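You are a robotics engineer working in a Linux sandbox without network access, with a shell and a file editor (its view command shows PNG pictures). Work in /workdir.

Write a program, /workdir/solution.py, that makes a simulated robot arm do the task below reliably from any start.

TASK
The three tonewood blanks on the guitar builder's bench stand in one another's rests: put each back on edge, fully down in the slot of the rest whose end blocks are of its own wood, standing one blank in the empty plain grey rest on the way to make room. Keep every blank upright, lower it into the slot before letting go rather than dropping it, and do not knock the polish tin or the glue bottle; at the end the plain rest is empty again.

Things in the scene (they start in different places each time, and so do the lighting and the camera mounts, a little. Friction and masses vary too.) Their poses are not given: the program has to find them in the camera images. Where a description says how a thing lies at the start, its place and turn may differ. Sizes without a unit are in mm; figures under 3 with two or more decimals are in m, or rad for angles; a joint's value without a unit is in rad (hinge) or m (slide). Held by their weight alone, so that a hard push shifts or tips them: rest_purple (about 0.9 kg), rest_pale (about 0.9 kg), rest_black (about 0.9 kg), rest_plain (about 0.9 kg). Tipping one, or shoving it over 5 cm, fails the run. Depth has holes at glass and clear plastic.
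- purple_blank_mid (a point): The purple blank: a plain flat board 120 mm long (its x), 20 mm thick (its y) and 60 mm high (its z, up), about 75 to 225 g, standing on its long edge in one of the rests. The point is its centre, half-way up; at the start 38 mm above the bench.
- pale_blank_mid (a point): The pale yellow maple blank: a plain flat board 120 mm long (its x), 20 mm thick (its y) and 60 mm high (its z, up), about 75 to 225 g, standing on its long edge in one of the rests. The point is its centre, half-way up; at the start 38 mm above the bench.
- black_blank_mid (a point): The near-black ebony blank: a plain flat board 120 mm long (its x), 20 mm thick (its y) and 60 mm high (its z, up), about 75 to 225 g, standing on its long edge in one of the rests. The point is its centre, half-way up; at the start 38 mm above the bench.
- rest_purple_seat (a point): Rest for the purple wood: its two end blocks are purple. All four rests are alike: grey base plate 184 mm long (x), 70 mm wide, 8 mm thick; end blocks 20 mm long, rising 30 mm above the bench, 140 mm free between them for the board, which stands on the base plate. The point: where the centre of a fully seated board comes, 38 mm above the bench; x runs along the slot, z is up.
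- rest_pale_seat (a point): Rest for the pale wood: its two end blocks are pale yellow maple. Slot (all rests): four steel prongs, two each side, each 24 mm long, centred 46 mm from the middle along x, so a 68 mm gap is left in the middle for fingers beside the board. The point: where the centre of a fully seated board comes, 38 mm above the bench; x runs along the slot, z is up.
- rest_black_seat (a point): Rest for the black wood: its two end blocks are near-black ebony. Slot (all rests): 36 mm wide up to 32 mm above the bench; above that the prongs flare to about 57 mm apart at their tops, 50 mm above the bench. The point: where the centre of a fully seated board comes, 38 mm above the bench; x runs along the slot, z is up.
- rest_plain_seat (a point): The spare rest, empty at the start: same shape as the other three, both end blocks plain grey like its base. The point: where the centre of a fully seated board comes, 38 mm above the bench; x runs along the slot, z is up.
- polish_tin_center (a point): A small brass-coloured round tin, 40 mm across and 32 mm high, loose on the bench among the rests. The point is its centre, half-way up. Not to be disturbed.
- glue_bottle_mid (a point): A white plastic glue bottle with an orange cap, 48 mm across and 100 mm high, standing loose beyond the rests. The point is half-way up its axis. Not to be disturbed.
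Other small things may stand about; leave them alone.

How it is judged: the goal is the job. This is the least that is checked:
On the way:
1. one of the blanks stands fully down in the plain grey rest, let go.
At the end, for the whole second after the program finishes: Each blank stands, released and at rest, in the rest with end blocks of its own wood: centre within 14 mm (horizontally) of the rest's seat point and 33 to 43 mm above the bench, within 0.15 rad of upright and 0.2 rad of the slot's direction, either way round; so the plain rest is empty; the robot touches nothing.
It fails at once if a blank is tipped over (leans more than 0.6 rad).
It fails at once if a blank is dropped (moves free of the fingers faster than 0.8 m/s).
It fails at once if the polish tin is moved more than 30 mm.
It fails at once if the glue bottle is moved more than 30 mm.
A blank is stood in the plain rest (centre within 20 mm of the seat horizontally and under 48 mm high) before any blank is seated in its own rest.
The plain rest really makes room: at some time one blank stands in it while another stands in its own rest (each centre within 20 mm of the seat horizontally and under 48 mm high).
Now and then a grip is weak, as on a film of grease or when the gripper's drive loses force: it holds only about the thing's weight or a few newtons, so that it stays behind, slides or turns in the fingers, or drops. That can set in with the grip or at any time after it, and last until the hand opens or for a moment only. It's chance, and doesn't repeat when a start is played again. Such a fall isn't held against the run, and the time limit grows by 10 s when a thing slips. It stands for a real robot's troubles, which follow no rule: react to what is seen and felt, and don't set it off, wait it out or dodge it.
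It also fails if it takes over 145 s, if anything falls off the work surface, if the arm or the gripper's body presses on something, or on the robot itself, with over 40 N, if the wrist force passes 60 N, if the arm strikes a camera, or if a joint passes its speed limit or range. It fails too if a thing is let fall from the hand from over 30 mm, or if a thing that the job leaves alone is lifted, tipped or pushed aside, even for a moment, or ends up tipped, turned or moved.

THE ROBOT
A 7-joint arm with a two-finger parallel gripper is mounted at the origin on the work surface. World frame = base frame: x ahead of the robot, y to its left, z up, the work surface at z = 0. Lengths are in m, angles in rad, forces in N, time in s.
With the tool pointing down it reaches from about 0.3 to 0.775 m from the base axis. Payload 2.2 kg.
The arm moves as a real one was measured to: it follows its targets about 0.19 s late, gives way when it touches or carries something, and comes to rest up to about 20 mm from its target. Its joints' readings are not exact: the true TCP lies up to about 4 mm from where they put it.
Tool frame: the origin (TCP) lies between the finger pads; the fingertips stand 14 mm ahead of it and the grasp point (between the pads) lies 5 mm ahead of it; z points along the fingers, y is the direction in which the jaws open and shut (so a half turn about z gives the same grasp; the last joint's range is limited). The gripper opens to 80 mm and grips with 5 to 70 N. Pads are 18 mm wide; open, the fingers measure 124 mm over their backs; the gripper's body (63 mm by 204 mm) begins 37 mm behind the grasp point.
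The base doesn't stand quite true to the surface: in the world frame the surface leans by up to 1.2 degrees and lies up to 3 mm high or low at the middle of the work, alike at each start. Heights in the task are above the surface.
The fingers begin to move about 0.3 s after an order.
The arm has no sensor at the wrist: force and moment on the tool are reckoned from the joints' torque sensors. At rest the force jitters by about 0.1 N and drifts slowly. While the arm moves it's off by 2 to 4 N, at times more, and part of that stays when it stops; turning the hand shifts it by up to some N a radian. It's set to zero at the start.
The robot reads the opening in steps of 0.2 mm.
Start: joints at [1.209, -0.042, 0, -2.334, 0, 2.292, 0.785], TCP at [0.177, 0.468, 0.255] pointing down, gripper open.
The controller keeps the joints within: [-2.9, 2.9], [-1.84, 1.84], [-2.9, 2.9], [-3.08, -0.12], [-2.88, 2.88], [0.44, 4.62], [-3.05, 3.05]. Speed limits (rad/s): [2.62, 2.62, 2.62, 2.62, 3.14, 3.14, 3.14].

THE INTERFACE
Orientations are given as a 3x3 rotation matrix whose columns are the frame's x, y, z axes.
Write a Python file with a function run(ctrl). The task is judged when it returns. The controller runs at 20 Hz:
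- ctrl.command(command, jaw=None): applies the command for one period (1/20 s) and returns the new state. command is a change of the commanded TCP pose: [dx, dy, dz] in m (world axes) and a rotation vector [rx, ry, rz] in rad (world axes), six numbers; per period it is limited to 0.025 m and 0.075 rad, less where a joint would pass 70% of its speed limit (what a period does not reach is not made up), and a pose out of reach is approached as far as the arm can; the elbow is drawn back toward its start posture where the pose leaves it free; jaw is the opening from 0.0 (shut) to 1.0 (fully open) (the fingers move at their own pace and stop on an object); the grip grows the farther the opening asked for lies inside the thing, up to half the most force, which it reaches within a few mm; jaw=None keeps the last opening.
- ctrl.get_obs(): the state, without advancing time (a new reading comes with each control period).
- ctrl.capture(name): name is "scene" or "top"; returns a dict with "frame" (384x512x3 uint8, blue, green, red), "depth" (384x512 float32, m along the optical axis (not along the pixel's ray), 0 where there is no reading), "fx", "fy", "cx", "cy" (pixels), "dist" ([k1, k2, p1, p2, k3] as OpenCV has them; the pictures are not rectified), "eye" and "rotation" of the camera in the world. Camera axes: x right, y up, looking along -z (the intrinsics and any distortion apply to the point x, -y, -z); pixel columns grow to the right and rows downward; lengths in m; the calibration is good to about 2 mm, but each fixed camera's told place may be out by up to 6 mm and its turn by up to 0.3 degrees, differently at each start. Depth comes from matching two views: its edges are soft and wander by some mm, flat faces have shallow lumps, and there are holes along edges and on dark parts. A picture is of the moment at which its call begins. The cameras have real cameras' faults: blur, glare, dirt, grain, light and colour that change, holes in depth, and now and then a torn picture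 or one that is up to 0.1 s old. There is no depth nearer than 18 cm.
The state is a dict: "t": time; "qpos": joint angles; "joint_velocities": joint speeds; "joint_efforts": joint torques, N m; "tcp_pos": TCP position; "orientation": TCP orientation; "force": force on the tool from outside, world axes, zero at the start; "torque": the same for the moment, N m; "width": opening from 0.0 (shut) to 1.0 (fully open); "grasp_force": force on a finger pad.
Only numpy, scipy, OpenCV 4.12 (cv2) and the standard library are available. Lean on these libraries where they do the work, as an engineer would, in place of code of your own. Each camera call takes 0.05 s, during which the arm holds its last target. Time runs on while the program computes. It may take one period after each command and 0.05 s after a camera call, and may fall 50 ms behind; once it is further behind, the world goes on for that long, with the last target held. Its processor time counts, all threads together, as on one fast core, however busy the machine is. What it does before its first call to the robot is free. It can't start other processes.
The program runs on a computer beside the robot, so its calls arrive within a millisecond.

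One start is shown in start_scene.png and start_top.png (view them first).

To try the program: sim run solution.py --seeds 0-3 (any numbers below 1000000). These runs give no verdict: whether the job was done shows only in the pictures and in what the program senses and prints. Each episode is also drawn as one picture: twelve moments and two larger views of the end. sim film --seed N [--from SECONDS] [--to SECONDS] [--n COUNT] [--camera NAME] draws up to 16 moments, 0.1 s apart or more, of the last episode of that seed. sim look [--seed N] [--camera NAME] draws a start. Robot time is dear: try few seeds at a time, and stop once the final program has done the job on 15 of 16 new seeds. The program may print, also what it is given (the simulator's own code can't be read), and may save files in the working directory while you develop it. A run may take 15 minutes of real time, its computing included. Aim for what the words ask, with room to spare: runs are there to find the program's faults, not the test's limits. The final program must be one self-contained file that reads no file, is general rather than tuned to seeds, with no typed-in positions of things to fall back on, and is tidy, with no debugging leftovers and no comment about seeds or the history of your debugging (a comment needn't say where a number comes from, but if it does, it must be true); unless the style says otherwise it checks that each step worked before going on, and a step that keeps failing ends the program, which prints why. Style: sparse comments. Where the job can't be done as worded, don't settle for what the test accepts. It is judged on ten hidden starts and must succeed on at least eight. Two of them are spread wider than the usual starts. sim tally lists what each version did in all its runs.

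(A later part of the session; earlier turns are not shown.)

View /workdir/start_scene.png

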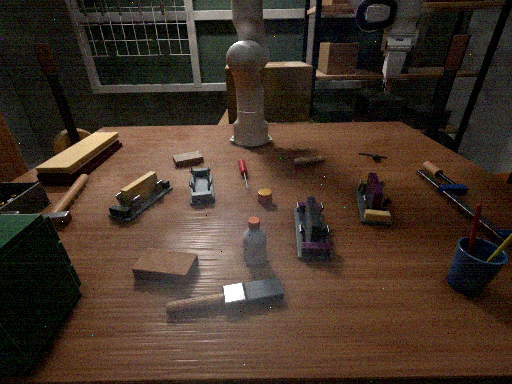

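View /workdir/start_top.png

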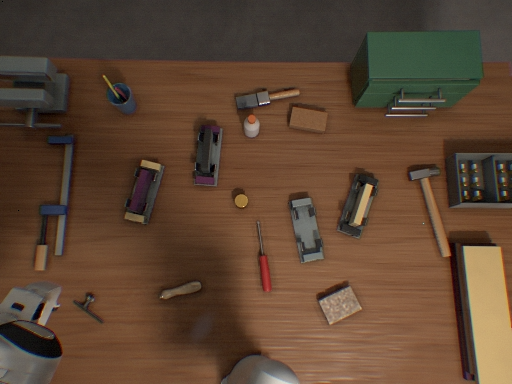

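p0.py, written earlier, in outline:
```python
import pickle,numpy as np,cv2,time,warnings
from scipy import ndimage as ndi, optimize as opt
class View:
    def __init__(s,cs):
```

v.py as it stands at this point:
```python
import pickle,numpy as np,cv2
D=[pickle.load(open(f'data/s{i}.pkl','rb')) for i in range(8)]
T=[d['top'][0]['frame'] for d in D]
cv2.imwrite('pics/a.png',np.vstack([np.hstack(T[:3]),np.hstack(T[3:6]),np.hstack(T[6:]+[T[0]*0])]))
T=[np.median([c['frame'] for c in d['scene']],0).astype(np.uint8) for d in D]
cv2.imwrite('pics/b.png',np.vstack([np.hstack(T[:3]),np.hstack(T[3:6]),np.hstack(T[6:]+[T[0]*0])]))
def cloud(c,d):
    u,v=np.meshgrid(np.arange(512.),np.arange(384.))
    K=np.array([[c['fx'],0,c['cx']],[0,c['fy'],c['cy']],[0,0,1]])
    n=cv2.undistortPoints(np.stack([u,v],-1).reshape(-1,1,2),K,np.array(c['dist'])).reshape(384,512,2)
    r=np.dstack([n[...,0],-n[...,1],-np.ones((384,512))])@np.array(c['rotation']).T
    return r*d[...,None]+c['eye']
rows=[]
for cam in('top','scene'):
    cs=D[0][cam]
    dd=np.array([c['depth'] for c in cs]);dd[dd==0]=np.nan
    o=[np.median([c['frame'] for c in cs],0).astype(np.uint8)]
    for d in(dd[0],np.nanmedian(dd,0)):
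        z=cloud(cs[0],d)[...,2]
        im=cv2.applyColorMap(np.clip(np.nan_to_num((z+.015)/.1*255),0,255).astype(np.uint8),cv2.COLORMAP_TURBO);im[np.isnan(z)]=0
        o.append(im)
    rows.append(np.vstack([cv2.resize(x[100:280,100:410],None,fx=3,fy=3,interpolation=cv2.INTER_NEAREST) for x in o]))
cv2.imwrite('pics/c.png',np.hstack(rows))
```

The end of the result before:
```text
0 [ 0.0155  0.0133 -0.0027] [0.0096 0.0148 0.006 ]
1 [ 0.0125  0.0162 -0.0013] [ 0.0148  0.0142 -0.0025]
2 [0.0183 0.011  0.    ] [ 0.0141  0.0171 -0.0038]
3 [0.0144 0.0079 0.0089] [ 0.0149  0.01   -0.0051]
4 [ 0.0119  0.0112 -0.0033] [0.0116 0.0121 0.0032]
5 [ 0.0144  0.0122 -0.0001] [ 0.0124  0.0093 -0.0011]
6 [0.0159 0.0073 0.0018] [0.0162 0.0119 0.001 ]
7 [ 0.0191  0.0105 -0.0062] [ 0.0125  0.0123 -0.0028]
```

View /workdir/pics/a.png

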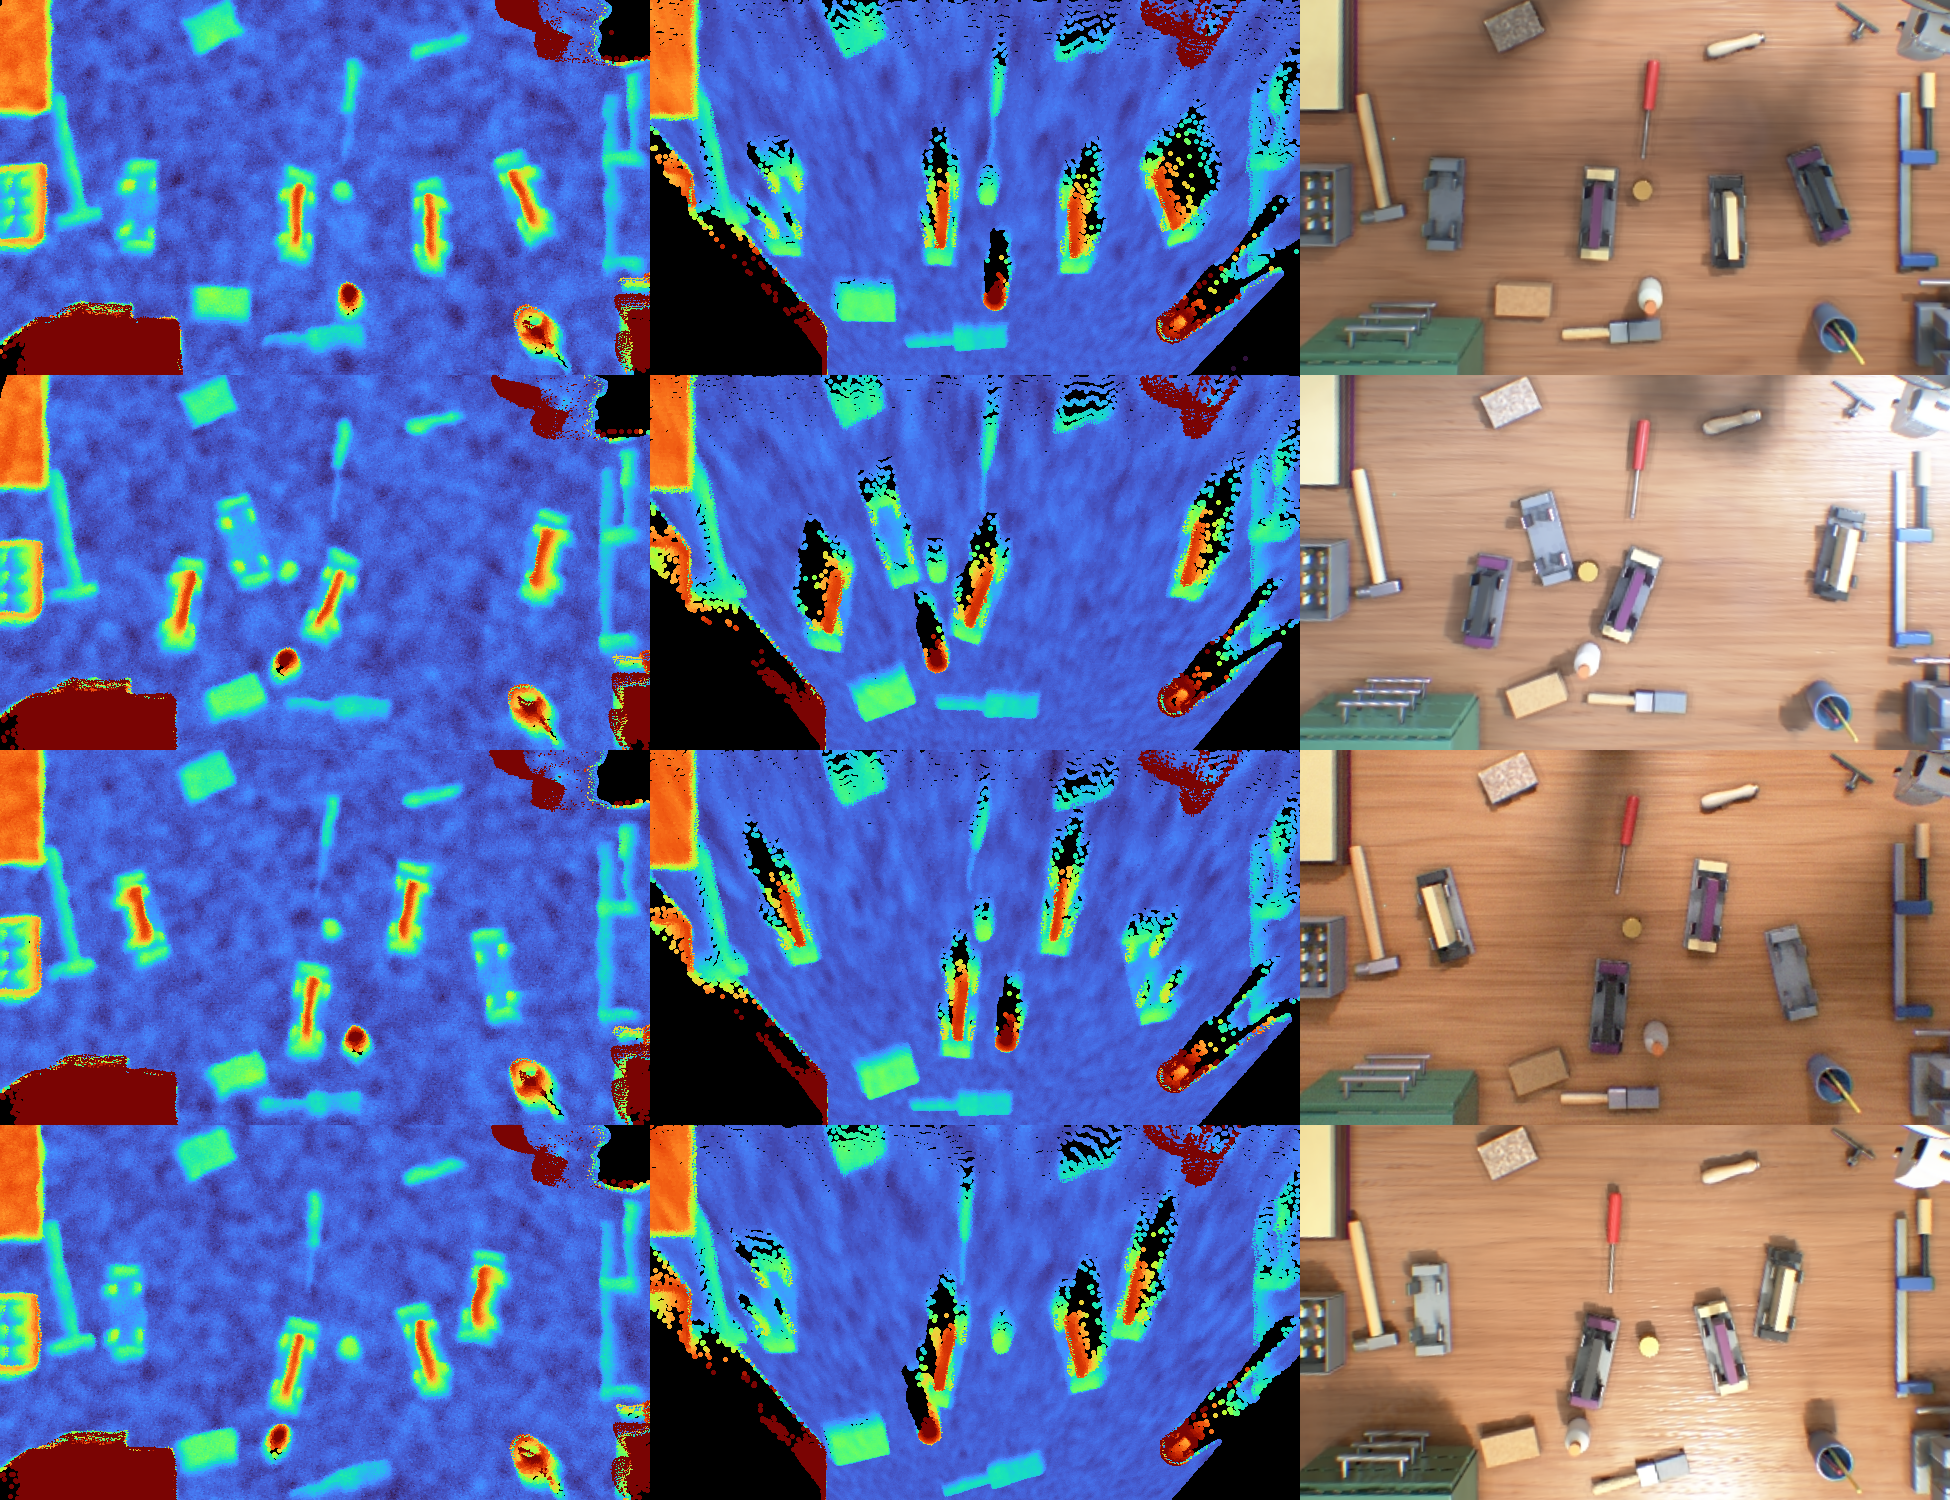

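```bash
cd /workdir; cat > p1.py <<'E'
from p0 import *
import itertools,sys
from scipy.spatial.transform import Rotation as Rot
BW=float(sys.argv[1]) if len(sys.argv)>1 else .028
PLATE=[((0,0,.004),(.092,.035,.004))]
BLOCKS=[((s*.08,0,.019),(.01,BW,.011)) for s in(-1,1)]
PRONGS=[((s*.046,t*.023,.029),(.012,.006,.021)) for s in(-1,1) for t in(-1,1)]
BLANK=[((0,0,.038),(.06,.01,.03))]
def frame(v,p):
    n=np.array([-v.pl[0],-v.pl[1],1]);n/=np.linalg.norm(n)
    y=np.cross(n,[np.cos(p[2]),np.sin(p[2]),0]);y/=np.linalg.norm(y)
    return np.array([p[0],p[1],v.pl@[p[0]-.55,p[1],1]]),np.c_[np.cross(y,n),y,n]
def templ(boxes,a):
    g=np.arange(-54,55)*CELL;x,y=np.meshgrid(g,g,indexing='ij');u=x*np.cos(a)+y*np.sin(a);w=-x*np.sin(a)+y*np.cos(a)
    T=np.zeros(u.shape,np.float32)
    for c,h in boxes:
        k=(abs(u-c[0])<=h[0])&(abs(w-c[1])<=h[1]);T[k]=np.maximum(T[k],c[2]+h[2] if (c,h) not in PRONGS else .04)
    return cv2.GaussianBlur(T,(0,0),1.8),((abs(u)<.104)&(abs(w)<.047)).astype(np.float32)
def find(v,boxes,n):
    H=np.clip(v.H,0,.1);S=[];A=np.arange(-90,90,5)*np.pi/180
    for a in A:
        T,M=templ(boxes,a)
        S.append((cv2.filter2D(H*H,-1,M)-2*cv2.filter2D(H,-1,T*M)+(T*T*M).sum())/(T[M>0].var()*M.sum()))
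    S=np.array(S);b=S.min(0);o=[]
    for _ in range(n):
        i,j=np.unravel_index(b.argmin(),b.shape);o.append((np.array([X0+i*CELL,Y0+j*CELL,A[S[:,i,j].argmin()]]),b[i,j]))
        cv2.circle(b,(int(j),int(i)),40,9,-1)
    return o
def edges(boxes):
    E=[]
    for c,h in boxes:
        for ax in range(3):
            if h[ax]<.008: continue
            for s in itertools.product((-1,1),repeat=2):
                s=list(s);s.insert(ax,0);d=np.eye(3)[ax]*h[ax]
                E.append(np.array(c)+np.array(s)*h+np.linspace(-.9,.9,12)[:,None]*d)
    return np.array(E)
def refine(v,p,boxes,occ,span=.008,draw=None):
    E=edges(boxes);o,R=frame(v,p);e=(v.eye-o)@R
    vis=np.ones(E.shape[:2],bool)
    for c,h in boxes+occ:
        h=np.array(h)-3e-4;t0=(np.array(c)-h-E)/(e-E);t1=(np.array(c)+h-E)/(e-E)
        vis&=np.minimum(t0,t1).max(-1).clip(0)>=np.maximum(t0,t1).min(-1)
    k=vis.sum(1)>=4;E=E[k];vis=vis[k]
    def px(p):
        o,R=frame(v,p);return v.proj(E.reshape(-1,3)@R.T+o).reshape(len(E),-1,2)
    im=cv2.GaussianBlur(np.sqrt(v.im),(0,0),.6)
    for sp in(span,.002):
        uv=px(p);J=np.array([(px(p+d)-uv)/1e-3 for d in np.eye(3)*1e-3])
        t=uv[:,-1]-uv[:,0];L=np.linalg.norm(t,axis=1);nn=(t[:,::-1]*[1,-1]/L[:,None])[:,None]*.7
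        g=np.linspace(-1,1,11);G=np.array(list(itertools.product(g,g,g)))*[sp,sp,sp*10]
        U=uv+np.tensordot(G,J,1)
        f=lambda U:cv2.remap(im,U.reshape(len(G),-1,2).astype(np.float32),None,cv2.INTER_LINEAR).reshape(len(G),len(E),-1,3)
        m=np.einsum('gepc,ep->gec',f(U+nn)-f(U-nn),(vis/vis.sum(1)[:,None]).astype(np.float32),optimize=True)
        sc=np.sqrt(np.linalg.norm(m,axis=2)+.3)@(L*vis.mean(1))
        p=p+G[sc.argmax()]
    if draw is not None:
        for q in px(p)[vis]: cv2.circle(draw,tuple(np.round((q+.5)*5-.5).astype(int).tolist()),1,(0,255,0) if len(boxes)>1 else(0,0,255),-1)
    return p,sc.max()
if __name__=='__main__':
  out=[];tot=0
  for i in range(8):
    d=pickle.load(open(f'data/s{i}.pkl','rb'))
    V=[View(d[k]) for k in('top','scene')];t=time.process_time()
    F=find(V[0],PLATE+BLOCKS+PRONGS+BLANK,4);Em=find(V[0],PLATE+BLOCKS+PRONGS,2)
    print(i,np.array([s for _,s in F]),np.array([s for _,s in Em]),time.process_time()-t)
    dr=[cv2.resize(v.im,None,fx=5,fy=5,interpolation=cv2.INTER_CUBIC).clip(0,255).astype(np.uint8) for v in V];row=[]
    for k,(p,_) in enumerate(F[:3]+Em[:1]):
        occ=PRONGS+(BLANK if k<3 else[])
        a,s1=refine(V[0],p,PLATE+BLOCKS,occ,draw=dr[0]);b,s2=refine(V[1],a,PLATE+BLOCKS,occ,.014,draw=dr[1]);tot+=np.array([s1,s2])
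        ex=''
        if k<3:
            c,_=refine(V[0],p,BLANK,PLATE+BLOCKS+PRONGS,draw=dr[0]);e,_=refine(V[1],b+c-a,BLANK,PLATE+BLOCKS+PRONGS,draw=dr[1]);ex=np.round([(c-a)*1e3,(e-b)*1e3],1).ravel()
        print('  ',a,np.round((a-p)*1e3,1),'scene-top',np.round((b-a)*1e3,1),ex)
        for v,im,q in zip(V,dr,(a,b)):
            row.append(cv2.getRectSubPix(im,(330,370),tuple(v.proj(np.array([[q[0],q[1],.025]]))[0]*5)))
    out.append(np.hstack(row[2:]))
  print(tot)
  cv2.imwrite('pics/a.png',np.vstack([out[i] for i in(0,5,6,7)]))
E
for w in .026 .030 .032; do python3 p1.py $w | tail -1; done; python3 p1.py .028
```

View /workdir/pics/a.png

```text
[15213.7207 14189.977 ]
[15580.4578 14519.0602]
[15507.7593 14357.8831]
0 [0.1753 0.2441 0.2849 0.7295] [0.2647 0.7274] 1.358055095
   [ 0.5064  0.026  -0.3963] [-3.6  0.  40. ] scene-top [-7.2 -2.4 16. ] [ 6.8 -4.4  8.   8.8 -1.6 -4. ]
   [0.62   0.2012 0.1745] [-2.  -0.8  0. ] scene-top [-6.4 -2.8  0. ] [ -5.2  -0.4 -16.   -2.8  -0.8 -16. ]
   [ 0.4644 -0.344  -0.4043] [-3.6  6.  32. ] scene-top [-8.4 -5.6 16. ] [ 3.2 -2.  12.   8.8  5.6 -4. ]
   [ 0.4716 -0.1944 -0.2658] [-2.4  3.6 -4. ] scene-top [-2.4 -0.8 12. ] 
1 [0.1498 0.1535 0.2483 0.7278] [0.4621 0.8395] 1.361747438
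   [0.6    0.2076 0.032 ] [ 0.  -2.4 32. ] scene-top [  4.4 -10.4  -8. ] [-3.6  1.2 12.   2.4  0.   8. ]
   [ 0.5796 -0.0556 -0.072 ] [ -0.4   2.4 -72. ] scene-top [ 9.2 -9.2  4. ] [-5.6  1.2 -8.  -2.  -0.  -8. ]
   [0.5412 0.3932 0.3611] [-2.8 -4.8 12. ] scene-top [ 10.4 -12.    0. ] [ -2.   14.4 -20.    6.4   4.4 -80. ]
   [ 0.5608 -0.366  -0.036 ] [ -1.2   6.  -36. ] scene-top [11.6 -8.4 12. ] 
2 [0.1239 0.1476 0.2348 0.6925] [0.362  0.7504] 1.3367268279999998
   [ 0.4756 -0.0544 -0.3571] [-0.4  1.6 -8. ] scene-top [-7.6  3.2 -4. ] [-0.4  1.2  4.   0.  -0.8 12. ]
   [ 0.5064  0.1148 -0.3331] [-1.6  0.8 16. ] scene-top [-8.8  1.2  4. ] [-0.4 -0.8  4.   4.  -0.4 -8. ]
   [ 0.4192 -0.2316 -0.2738] [ -4.8   4.4 -12. ] scene-top [-8.4  3.2 -4. ] [ 5.2 -2.  12.   7.2 -1.6 16. ]
   [0.466  0.2832 0.1033] [ 2.  -0.8 16. ] scene-top [-5.6  0.   4. ] 
3 [0.1333 0.1606 0.1855 0.7093] [0.2592 0.8665] 1.5036229960000007
   [ 0.4752 -0.086  -0.2738] [ -2.8   0.  -12. ] scene-top [-2.   3.2  4. ] [ 0.4 -0.4  8.   1.6 -0.8 16. ]
   [0.5824 0.0552 0.08  ] [-3.6 -0.8 80. ] scene-top [ -2.8   4.4 -12. ] [  0.8   2.8 -64.    3.6  -0.    4. ]
   [ 0.4208 -0.2544  0.012 ] [-7.2  1.6 12. ] scene-top [0.4 1.6 4. ] [ 3.2 -0.4  0.   2.   0.4 -4. ]
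   [0.4476 0.3248 0.3571] [ 1.6 -5.2  8. ] scene-top [-3.2  8.4 12. ] 
4 [0.2026 0.2685 0.3714 0.6863] [0.3115 0.7635] 1.4735925939999994
   [ 0.624  -0.2244 -0.2658] [ 2.   1.6 -4. ] scene-top [5.2 2.  8. ] [-4.4  1.2 -4.  -1.6  1.2 16. ]
   [ 0.468  -0.3408 -0.028 ] [ -4.    3.2 -28. ] scene-top [ 2.8  1.6 16. ] [ 0.   0.8 12.   4.8 -0.4  0. ]
   [ 0.6476  0.2892 -0.3451] [-4.4 -0.8  4. ] scene-top [0.  1.2 8. ] [ 2.4  9.2  8.   2.8 -0.8  4. ]
   [ 0.526   0.11   -0.1153] [  2.   0. -28.] scene-top [ 2.4  0.8 24. ] 
5 [0.1551 0.3033 0.4105 0.6859] [0.3237 0.807 ] 1.423788406
   [ 0.5932  0.0112 -0.3731] [ -0.8  -0.8 -24. ] scene-top [ 1.2 -1.6 16. ] [-6.4  0.4  4.   2.  -1.6 -8. ]
   [ 0.606  -0.2808 -0.1825] [ 2.   1.2 -8. ] scene-top [ 4.8 -2.8 20. ] [-3.2  7.2 96.  -2.8  1.2 -4. ]
   [ 0.5104  0.432  -0.2305] [ -1.6  -4.  -56. ] scene-top [-4.4  3.2 16. ] [ 4.   0.8 28.   5.6 -2.4 20. ]
   [ 0.4812 -0.1596  0.2698] [-0.8  2.4  8. ] scene-top [-0.4 -4.   0. ] 
6 [0.1887 0.2039 0.3404 0.6621] [0.3117 0.8677] 1.3372029979999986
   [ 0.4628  0.1652 -0.1345] [-3.2 -0.8 40. ] scene-top [  6.4   2.  -12. ] [  2.4  -1.6  -8.    3.2  -0.4 -44. ]
   [ 0.6672 -0.0328 -0.0993] [ -0.8   1.2 -12. ] scene-top [ 6.8  0.4 16. ] [-5.6  0.8 12.  -5.2  0.  28. ]
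   [ 0.4852 -0.3652  0.2898] [ 3.2  4.8 28. ] scene-top [2.4 0.4 0. ] [ -6.8  -2.8 -12.    0.    0.8   0. ]
   [0.5984 0.3372 0.2305] [-1.6 -2.8 56. ] scene-top [7.6 1.6 4. ] 
7 [0.1551 0.2314 0.3463 0.7641] [0.3475 0.859 ] 1.369823064000002
   [ 0.6244 -0.0708 -0.2178] [-3.6 -6.8 44. ] scene-top [-2.4  9.2 -4. ] [  1.6  10.4 -80.    1.2   1.2   8. ]
   [0.5976 0.1968 0.2618] [-0.4 -1.2  0. ] scene-top [-5.2  2.   0. ] [ -6.   -0.8 -32.    2.    2.4 -28. ]
   [ 0.49    0.3128 -0.1785] [-2.   0.8 -4. ] scene-top [-5.6  3.2  4. ] [  3.6  -2.4   0.    7.2  -1.6 -16. ]
   [ 0.5224 -0.3952  0.048 ] [ 0.4  2.8 48. ] scene-top [-5.6  3.6 -4. ] 
[15553.5343 14652.9234]
```

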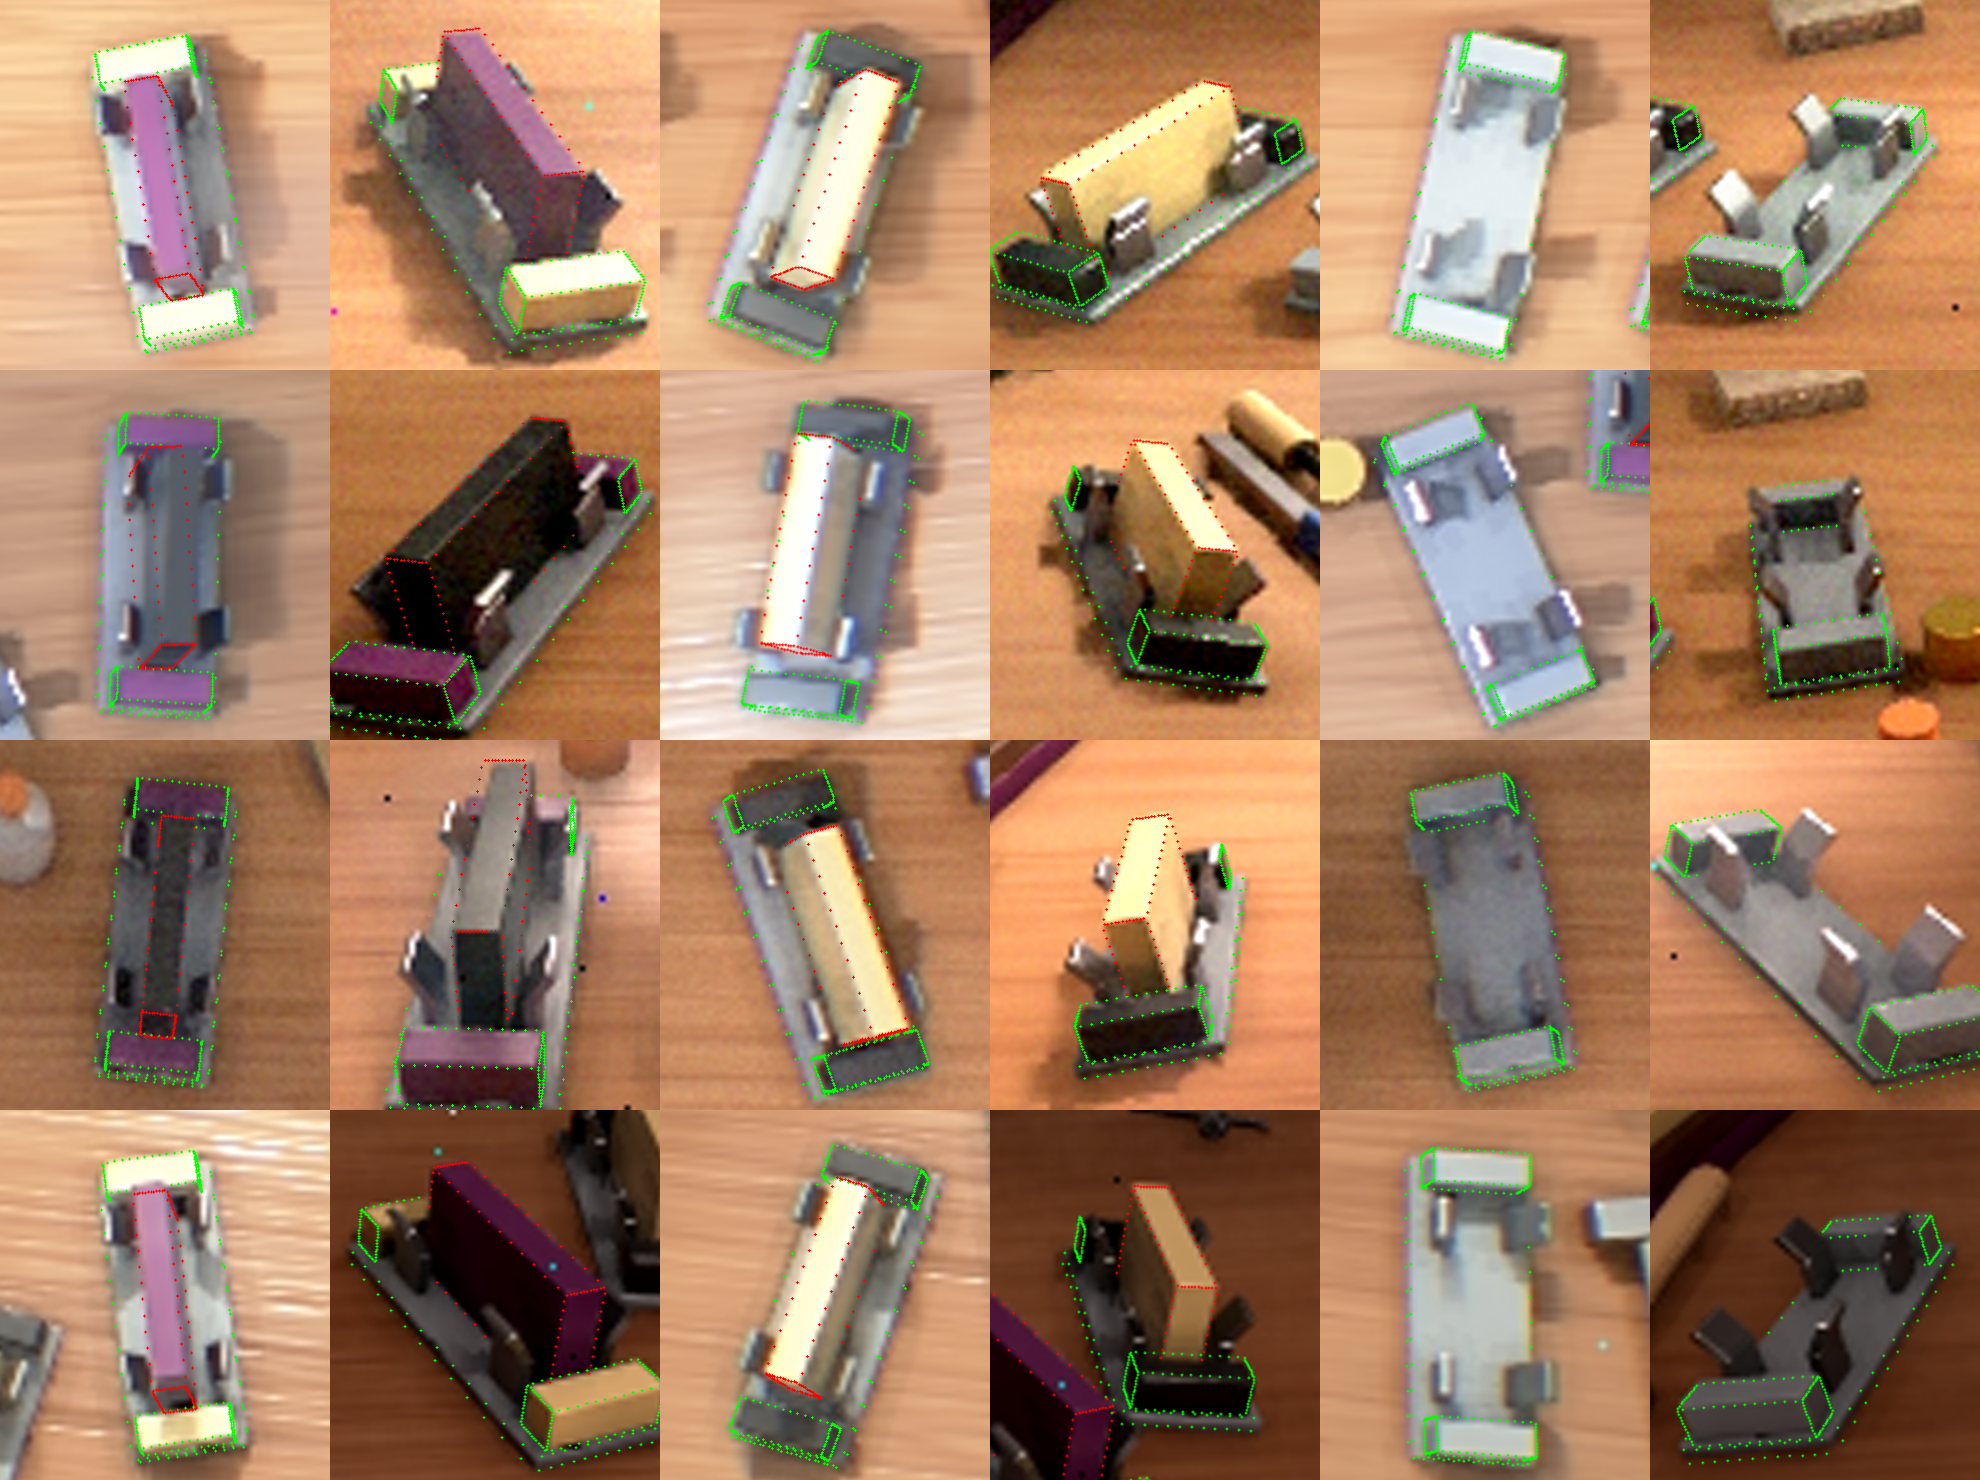

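```bash
cd /workdir; cat > solution.py <<'E'
"""Put three tonewood blanks back into their own rests, using the plain rest to make room.

Places are in the bench frame (z = 0 on the bench); a planar pose is (x, y, yaw).
"""
import itertools
from collections import deque, namedtuple

import cv2
import numpy as np
from scipy import ndimage
from scipy.optimize import linear_sum_assignment
from scipy.spatial.transform import Rotation

DT = 0.05
WOODS = ("purple", "pale", "black")
UP = np.array([0.0, 0.0, 1.0])

# Boxes (centre, half size) in the frame of a rest.
PLATE = [((0, 0, 0.004), (0.092, 0.035, 0.004))]
BLOCKS = [((s * 0.08, 0, 0.019), (0.01, 0.028, 0.011)) for s in (-1, 1)]
PRONGS = [((s * 0.046, t * 0.023, 0.026), (0.012, 0.006, 0.018)) for s in (-1, 1) for t in (-1, 1)]
BLANK = [((0, 0, 0.038), (0.06, 0.01, 0.03))]

# Height map over the arm's reach.
CELL = 0.003
MAP_CORNER = np.array([0.15, -0.72])
MAP_SHAPE = (250, 480)
MAP_MIDDLE = MAP_CORNER + CELL * np.array(MAP_SHAPE) / 2

JAW_OPEN = 0.62

Grip = namedtuple("Grip", "shift height pitch")


class Failure(Exception):
    pass


def turn(axis, angle):
    return Rotation.from_euler(axis, angle).as_matrix()


def wrap(angle):
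    """Angle of a line, which is the same either way round."""
    return (angle + np.pi / 2) % np.pi - np.pi / 2


def from_local(pose, points):
    return np.asarray(points) @ turn("z", pose[2]).T + [pose[0], pose[1], 0]


def to_local(pose, points):
    return (np.asarray(points) - [pose[0], pose[1], 0]) @ turn("z", pose[2])


def grid(spans, count):
    axes = [np.linspace(-s, s, count) for s in spans]
    return np.stack(np.meshgrid(*axes), -1).reshape(-1, len(spans))


# ---------------------------------------------------------------- seeing

class Camera:
    def __init__(self, ctrl, name):
        self.ctrl, self.name = ctrl, name
        shot = ctrl.capture(name)
        self.eye = np.array(shot["eye"], float)
        self.axes = np.array(shot["rotation"]) * [1, -1, -1]
        self.matrix = np.array([[shot["fx"], 0, shot["cx"]], [0, shot["fy"], shot["cy"]], [0, 0, 1]])
        self.dist = np.array(shot["dist"], float)
        rows, cols = np.indices(shot["depth"].shape, float)
        flat = cv2.undistortPoints(np.dstack([cols, rows]).reshape(-1, 1, 2), self.matrix, self.dist)
        self.rays = np.c_[flat[:, 0], np.ones(len(flat))]

    def shoot(self, count):
        """Keep the median of several pictures."""
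        shots = [self.ctrl.capture(self.name) for _ in range(count)]
        self.image = np.median([s["frame"] for s in shots], 0).astype(np.float32)
        self.smooth = cv2.GaussianBlur(np.sqrt(self.image), (0, 0), 0.6)
        depths = np.sort(np.stack([s["depth"].ravel() for s in shots], 1))
        self.depth = depths[np.arange(len(depths)), count - 1 - (depths > 0).sum(1) // 2]

    def cloud(self):
        return (self.rays * self.depth[:, None])[self.depth > 0] @ self.axes.T + self.eye

    def project(self, points):
        local = (points.reshape(-1, 3) - self.eye) @ self.axes
        pixels = cv2.projectPoints(local, np.zeros(3), np.zeros(3), self.matrix, self.dist)[0]
        return pixels.reshape(points.shape[:-1] + (2,))

    def colour(self, points):
        pixels = self.project(points)[None].astype(np.float32)
        return np.median(cv2.remap(self.image, pixels, None, cv2.INTER_LINEAR)[0], 0)

    def level(self):
        """Move into the bench frame; returns the bench's tilt and height as seen from here."""
        points = self.cloud() - [*MAP_MIDDLE, 0]
        points = points[(np.abs(points) < [0.25, 0.45, 0.03]).all(1)]
        design = np.c_[points[:, :2], np.ones(len(points))]
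        keep = np.ones(len(points), bool)
        for tolerance in (0.012, 0.006, 0.004, 0.004):
            plane = np.linalg.lstsq(design[keep], points[keep, 2], rcond=None)[0]
            keep = np.abs(design @ plane - points[:, 2]) < tolerance
        tilt = np.array([plane[1], -plane[0], 0])
        axes = Rotation.from_rotvec(tilt).as_matrix()
        self.eye = (self.eye - [*MAP_MIDDLE, plane[2]]) @ axes + [*MAP_MIDDLE, 0]
        self.axes = axes.T @ self.axes
        return np.r_[tilt, plane[2]]

    def height_map(self):
        points = self.cloud()
        cells = np.round((points[:, :2] - MAP_CORNER) / CELL).astype(int)
        inside = ((cells >= 0) & (cells < MAP_SHAPE)).all(1)
        heights = np.full(MAP_SHAPE, -1.0)
        np.maximum.at(heights, tuple(cells[inside].T), points[inside, 2].clip(0))
        nearest = ndimage.distance_transform_edt(heights < 0, return_distances=False, return_indices=True)
        return heights[tuple(nearest)].astype(np.float32)


def match_shape(heights, boxes, window, count):
    """The best (pose, misfit) of a set of boxes in a height map."""
    heights = heights.clip(0, 0.1)
    reach = int(np.hypot(*window) / CELL)
    x, y = CELL * np.mgrid[-reach:reach + 1, -reach:reach + 1]
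    yaws = np.radians(np.arange(-90, 90, 5))
    misfits = []
    for yaw in yaws:
        u, v = x * np.cos(yaw) + y * np.sin(yaw), y * np.cos(yaw) - x * np.sin(yaw)
        model = np.max([((abs(u - c[0]) <= h[0]) & (abs(v - c[1]) <= h[1])) * (c[2] + h[2]) for c, h in boxes], 0)
        mask = (abs(u) < window[0]) & (abs(v) < window[1])
        model = cv2.GaussianBlur(model.astype(np.float32), (0, 0), 1.2) * mask
        squares = (cv2.filter2D(heights ** 2, -1, mask.astype(np.float32))
                   - 2 * cv2.filter2D(heights, -1, model) + (model ** 2).sum())
        misfits.append(squares / (model[mask].var() * mask.sum()))
    misfits = np.array(misfits)
    best = misfits.min(0)
    found = []
    for _ in range(count):
        misfit, _, (j, i), _ = cv2.minMaxLoc(best)
        found.append((np.r_[MAP_CORNER + CELL * np.array([i, j]), yaws[misfits[:, i, j].argmin()]], misfit))
        cv2.circle(best, (j, i), int(0.07 / CELL), 1e3, -1)
    return found


def visible_edges(camera, pose, boxes, others):
    """Points along the boxes' edges, and which of them the camera can see."""
    edges = []
    for (centre, half), axis, signs in itertools.product(boxes, range(3), grid((1, 1), 2)):
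        if half[axis] > 0.008:
            along = np.linspace(-0.9, 0.9, 12)[:, None] * np.eye(3)[axis]
            edges.append(centre + (np.insert(signs, axis, 0) + along) * half)
    edges = np.array(edges)
    sight = to_local(pose, camera.eye) - edges
    seen = np.ones(edges.shape[:2], bool)
    for centre, half in boxes + others:
        faces = np.array([(centre + s * (np.array(half) - 3e-4) - edges) / sight for s in (-1, 1)])
        seen &= faces.min(0).max(-1).clip(0) >= faces.max(0).min(-1)
    keep = seen.sum(1) >= 4
    return edges[keep], seen[keep]


def edge_scores(camera, points_at, seen, changes):
    """Contrast across the edges points_at(change), for each of a list of small changes."""
    size = changes.shape[1]
    pixels = camera.project(points_at(np.zeros(size)))
    slopes = [(camera.project(points_at(1e-3 * e)) - pixels) / 1e-3 for e in np.eye(size)]
    along = pixels[:, -1] - pixels[:, 0]
    length = np.linalg.norm(along, axis=1) + 1e-6
    across = 0.7 * (along[:, ::-1] * [1, -1] / length[:, None])[:, None]
    moved = pixels + np.tensordot(changes, slopes, 1)
    left, right = (cv2.remap(camera.smooth, (moved + s * across).reshape(len(changes), -1, 2).astype(np.float32),
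                             None, cv2.INTER_LINEAR, borderMode=cv2.BORDER_REPLICATE) for s in (-1, 1))
    weights = (seen / seen.sum(1, keepdims=True)).astype(np.float32)[:, None]
    contrast = (weights @ (left - right).reshape(len(changes), *seen.shape, 3))[:, :, 0]
    return np.sqrt(np.linalg.norm(contrast, axis=2) + 0.3) @ (length * seen.mean(1))


def fit_edges(cameras, pose, boxes, others, span=0.008):
    """Refine a planar pose on the colour pictures."""
    for step in (span, 0.002):
        changes = grid((step, step, 10 * step), 9)
        score = 0
        for camera in cameras:
            edges, seen = visible_edges(camera, pose, boxes, others)
            score = score + edge_scores(camera, lambda d: from_local(pose + d, edges), seen, changes)
        pose = pose + changes[score.argmax()]
    return pose


def name_woods(cameras, patches):
    """Give each of three patches (points on a top face) a different wood."""
    scores = []
    for points in patches:
        blue, green, red = np.mean([np.log(camera.colour(points) + 10) for camera in cameras], 0)
        paleness = green + (green - blue)
        scores.append((4 * (red + blue - 2 * green), paleness, -paleness))
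    return [WOODS[i] for i in linear_sum_assignment(scores, maximize=True)[1]]


class Bench:
    """Where the bench, the rests and the blanks are."""

    def __init__(self, ctrl):
        self.top, self.side = self.cameras = Camera(ctrl, "top"), Camera(ctrl, "scene")
        for camera in self.cameras:
            camera.shoot(9)
        plane = np.mean([camera.level() for camera in self.cameras], 0)
        self.axes = Rotation.from_rotvec(plane[:3]).as_matrix()
        self.origin = [*MAP_MIDDLE, plane[3]] - self.axes @ [*MAP_MIDDLE, 0]
        self.find_rests()
        self.find_blanks()

    def find_rests(self):
        heights = self.top.height_map()
        body, window = PLATE + BLOCKS, (0.104, 0.047)
        found = match_shape(heights, body + PRONGS + BLANK, window, 3) + match_shape(heights, body + PRONGS, window, 1)
        hiders = 3 * [PRONGS + BLANK] + [PRONGS]
        poses = [fit_edges([self.top], pose, body, others) for (pose, _), others in zip(found, hiders)]

        # Both cameras' told places are out; each takes half of their disagreement.
        offset = np.zeros(3)
        for spans in ((0.018, 0.018, 0.003), (0.003, 0.003, 0.002)):
            changes = offset + grid(spans, 13)
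            score = 0
            for pose, others in zip(poses, hiders):
                edges, seen = visible_edges(self.side, pose, body, others)
                score = score + edge_scores(self.side, lambda d: from_local(pose, edges) + d, seen, changes)
            offset = changes[score.argmax()]
        half = offset * [0.5, 0.5, 0]
        self.top.eye += half
        self.side.eye += half - offset
        poses = [fit_edges(self.cameras, pose + half, body, others, 0.005) for pose, others in zip(poses, hiders)]

        block_tops = np.vstack([grid((0.005, 0.02, 0), 4) + [c[0], 0, c[2] + h[2]] for c, h in BLOCKS])
        woods = name_woods([self.top], [from_local(pose, block_tops) for pose in poses[:3]])
        self.rests = dict(zip(woods + ["plain"], poses))
        print('DBG rests', np.round([m for _, m in found], 2), offset, self.rests)

    def find_blanks(self):
        self.heights = self.top.height_map()
        found = match_shape(self.heights, PLATE + BLOCKS + PRONGS + BLANK, (0.072, 0.024), 3)
        poses = [fit_edges(self.cameras, pose, BLANK, PLATE + BLOCKS + PRONGS) for pose, _ in found]
        top_face = grid((0.045, 0.004, 0), 5) + 0.068 * UP
        self.blanks = dict(zip(name_woods(self.cameras, [from_local(pose, top_face) for pose in poses]), poses))
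        for (w, p), (_, m) in zip(self.blanks.items(), found): print('DBG blank', w, self.holder(w), round(m, 2), np.round(1e3 * to_local(self.rests[self.holder(w)], p)[:2], 1), round(p[2] - self.rests[self.holder(w)][2], 3))

    def look(self):
        for camera in self.cameras:
            camera.shoot(5)
        self.find_blanks()

    def holder(self, wood):
        return min(self.rests, key=lambda name: np.linalg.norm((self.rests[name] - self.blanks[wood])[:2]))

    def points_above(self, height):
        tall = self.heights > height
        return np.c_[MAP_CORNER + CELL * np.argwhere(tall), self.heights[tall]]


# ---------------------------------------------------------------- moving

class Arm:
    """Moves the grasp point in the bench frame, trimming out the arm's standing error."""

    def __init__(self, ctrl, bench):
        self.ctrl, self.bench = ctrl, bench
        self.jaw = None
        self.read(ctrl.get_obs())
        self.goal, self.goal_axes = self.pos, self.axes
        self.past = deque([(self.pos, self.axes)] * 4, 4)

    def read(self, state):
        to_bench = self.bench.axes.T
        self.time = state["t"]
        self.axes = to_bench @ state["orientation"]
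        self.pos = to_bench @ (state["tcp_pos"] - self.bench.origin) + 0.005 * self.axes[:, 2]
        self.force = to_bench @ state["force"]
        self.torque = to_bench @ state["torque"]
        self.width = 0.08 * state["width"]
        self.squeeze = state["grasp_force"]

    def step(self, pos, axes, trim=0.12):
        due, due_axes = self.past[0]
        shift = pos - self.goal + trim * (due - self.pos)
        spin = (Rotation.from_matrix(axes @ self.goal_axes.T).as_rotvec()
                + np.min(trim) * Rotation.from_matrix(due_axes @ self.axes.T).as_rotvec())
        self.goal, self.goal_axes = pos, axes
        self.past.append((pos, axes))
        self.read(self.ctrl.command(np.r_[self.bench.axes @ shift, self.bench.axes @ spin], self.jaw))

    def path(self, pos, axes, speed):
        start, start_axes = self.goal, self.goal_axes
        spin = Rotation.from_matrix(axes @ start_axes.T).as_rotvec()
        distance = np.linalg.norm(pos - start)
        seconds = max(1.5 * distance / speed, np.sqrt(6 * distance / 1.2), 1.5 * np.linalg.norm(spin) / 0.9, 0.2)
        for s in np.linspace(0, 1, int(seconds / DT) + 2)[1:]:
            s = s * s * (3 - 2 * s)
            yield start + s * (pos - start), Rotation.from_rotvec(s * spin).as_matrix() @ start_axes

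    def move(self, pos, axes, speed=0.35):
        for target in self.path(pos, axes, speed):
            self.step(*target)

    def hold(self, seconds, trim=0.0):
        for _ in range(round(seconds / DT)):
            self.step(self.goal, self.goal_axes, trim)

    def settle(self):
        good = 0
        for _ in range(30):
            self.step(self.goal, self.goal_axes)
            good = good + 1 if np.linalg.norm(self.goal - self.pos) < 0.0015 else 0
            if good == 3:
                break


# ---------------------------------------------------------------- the job

def hand_pose(pose, grip):
    axes = turn("z", pose[2]) @ turn("y", grip.pitch) @ turn("x", np.pi)
    return from_local(pose, [grip.shift, 0, grip.height]), axes


def at_height(pos, height):
    return np.r_[pos[:2], height]


def transfer(arm, bench, wood, rest):
    grip = Grip(0, 0.045, 0)
    pos, axes = hand_pose(bench.blanks[wood], grip)
    arm.jaw = JAW_OPEN
    arm.move(at_height(pos, 0.125), axes)
    arm.settle()
    arm.move(pos, axes, 0.1)
    arm.settle()
    arm.jaw = 0.0
    arm.hold(1.0)
    arm.move(at_height(pos, 0.135), axes, 0.12)
    pos, axes = hand_pose(bench.rests[rest], grip)
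    arm.move(at_height(pos, 0.135), axes, 0.25)
    arm.move(at_height(pos, 0.105), axes, 0.1)
    arm.settle()
    bench.side.shoot(3)
    base = arm.force[2]
    while arm.force[2] - base < 7 and arm.goal[2] > 0.03:
        arm.step(arm.goal - 0.0015 * UP, axes, np.array([0.12, 0.12, 0.0]))
    print('DBG down', arm.time, arm.pos - pos)
    arm.jaw = JAW_OPEN
    arm.hold(0.8)
    arm.move(at_height(pos, 0.135), axes, 0.15)
    arm.move(np.array([0.24, np.copysign(0.3, pos[1]), 0.22]), turn("x", np.pi))
    bench.look()


def run(ctrl):
    bench = Bench(ctrl)
    arm = Arm(ctrl, bench)
    free = bench.holder("pale")
    transfer(arm, bench, "pale", "plain")
    for _ in range(3):
        wood, free = free, bench.holder(free)
        transfer(arm, bench, wood, wood)
E
cat > wrap.txt <<'E'

import pickle, time as _t
np.set_printoptions(precision=4, suppress=True, linewidth=200)
_run = run
class _Spy:
    def __init__(s, c): s.c = c; s.log = []; s.shots = []
    def get_obs(s): return s.c.get_obs()
    def capture(s, n):
        r = s.c.capture(n); s.shots.append((len(s.log), n, r)); return r
    def command(s, c, jaw=None):
        r = s.c.command(c, jaw); s.log.append(dict(r, cmd=np.array(c), jaw=jaw)); return r
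_step = Arm.step
def _s(a, *k, **kw):
    r = _step(a, *k, **kw); a.ctrl.log[-1].update(goal=a.goal, pos=a.pos, axes=a.axes, gaxes=a.goal_axes); return r
Arm.step = _s
def run(ctrl):
    s = _Spy(ctrl)
    try: _run(s)
    finally:
        n = 'data/r_%d_%d.pkl' % (s.shots[0][2]['eye'][0] * 1e5, _t.time() % 1e5)
        pickle.dump((s.log, s.shots), open(n, 'wb')); print(n)
E
cat > off.py <<'E'
import pickle,time,numpy as np,solution as S
np.set_printoptions(precision=4, suppress=True, linewidth=200)
class C:
    def __init__(s,d): s.d=d;s.i=0
    def capture(s,n): s.i+=1;return s.d[n][s.i%len(s.d[n])]
if __name__=='__main__':
  for i in range(8):
    c=C(pickle.load(open(f'data/s{i}.pkl','rb')));t=time.process_time();b=S.Bench(c);print(i,time.process_time()-t)
E
python3 off.py
```

```text
DBG rests [0.18 0.28 0.29 0.27] [-0.0105 -0.002  -0.004 ] {'purple': array([ 0.5   ,  0.0255, -0.3913]), 'black': array([ 0.46  , -0.345 , -0.4063]), 'pale': array([0.6148, 0.2005, 0.1795]), 'plain': array([ 0.4667, -0.196 , -0.2618])}
DBG blank black purple 0.28 [7.9 0.5] 0.005
DBG blank purple pale 0.45 [-4.7  0.8] -0.015
DBG blank pale black 0.47 [ 3.1 -0.8] 0.01
0 4.046598668
DBG rests [0.18 0.18 0.28 0.47] [ 0.0065 -0.0095 -0.0018] {'pale': array([ 0.5832, -0.0602, -0.075 ]), 'black': array([0.5987, 0.2028, 0.025 ]), 'purple': array([0.5452, 0.3883, 0.3641]), 'plain': array([ 0.5643, -0.3712, -0.0323])}
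DBG blank purple pale 0.25 [-3.7 -0.5] 0.0
DBG blank pale black 0.3 [1.8 0.7] 0.015
DBG blank black purple 0.4 [ 0.8 -0. ] 0.002
1 3.775073569999999
DBG rests [0.14 0.15 0.23 0.36] [-0.013   0.002  -0.0037] {'pale': array([ 0.469 , -0.053 , -0.3591]), 'purple': array([ 0.4995,  0.116 , -0.3341]), 'black': array([ 0.412 , -0.2305, -0.2768]), 'plain': array([0.4595, 0.2845, 0.1048])}
DBG blank purple pale 0.16 [0. 0.] 0.005
DBG blank black purple 0.26 [ 0.8 -0.8] 0.005
DBG blank pale black 0.36 [ 6.5 -0.8] 0.005
2 4.043354559000001
DBG rests [0.14 0.17 0.21 0.28] [0.006 0.004 0.005] {'pale': array([ 0.478 , -0.084 , -0.2718]), 'purple': array([0.5855, 0.057 , 0.0698]), 'black': array([ 0.4265, -0.252 ,  0.0175]), 'plain': array([0.4497, 0.3278, 0.3641])}
DBG blank purple pale 0.19 [ 1.1 -0.2] 0.015
DBG blank black purple 0.27 [ 1.  -0.1] 0.0
DBG blank pale black 0.34 [ 0.5 -0.5] -0.002
3 3.8879588059999985
DBG rests [0.21 0.31 0.39 0.3 ] [ 0.002   0.0015 -0.001 ] {'pale': array([ 0.6262, -0.2237, -0.2618]), 'black': array([ 0.469 , -0.3402, -0.02  ]), 'purple': array([ 0.6455,  0.2905, -0.3391]), 'plain': array([ 0.5265,  0.1103, -0.1023])}
DBG blank purple pale 0.32 [-4.9 -0. ] 0.005
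DBG blank pale black 0.52 [2.  0.3] -0.015
DBG blank black black 0.58 [ 156.9 -366.7] -1.541
4 3.9370971979999965
DBG rests [0.16 0.3  0.44 0.33] [ 0.005  -0.0015  0.0025] {'pale': array([ 0.5955,  0.0103, -0.3616]), 'purple': array([ 0.6105, -0.2812, -0.167 ]), 'black': array([ 0.51  ,  0.4325, -0.2245]), 'plain': array([ 0.4835, -0.1607,  0.2768])}
DBG blank purple pale 0.24 [ 2.  -1.1] 0.0
DBG blank black purple 0.51 [  -5.3 -410.8] 0.137
DBG blank pale purple 0.51 [-4.1  0.1] -0.007
5 4.088924178999999
DBG rests [0.21 0.22 0.35 0.32] [ 0.005   0.001  -0.0005] {'purple': array([ 0.6705, -0.0325, -0.0898]), 'pale': array([ 0.4655,  0.166 , -0.1345]), 'black': array([ 0.4848, -0.366 ,  0.2868]), 'plain': array([0.601 , 0.338 , 0.2295])}
DBG blank black purple 0.33 [-6.1  0.5] 0.0
DBG blank purple pale 0.37 [ 2.6 -0.7] -0.015
DBG blank pale black 0.57 [-3.9  0.1] 0.0
6 4.124032487000001
DBG rests [0.17 0.25 0.37 0.34] [-0.0055  0.0025 -0.0002] {'purple': array([ 0.6245, -0.0627, -0.2193]), 'pale': array([0.5948, 0.1978, 0.2618]), 'black': array([ 0.4875,  0.3145, -0.1795]), 'plain': array([ 0.5192, -0.3937,  0.0473])}
DBG blank pale purple 0.24 [0.8 0.9] 0.008
DBG blank purple pale 0.4 [1.7 1.4] -0.025
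DBG blank black plain 0.52 [  42.7 -299.1] -0.062
7 4.208330528000001
```

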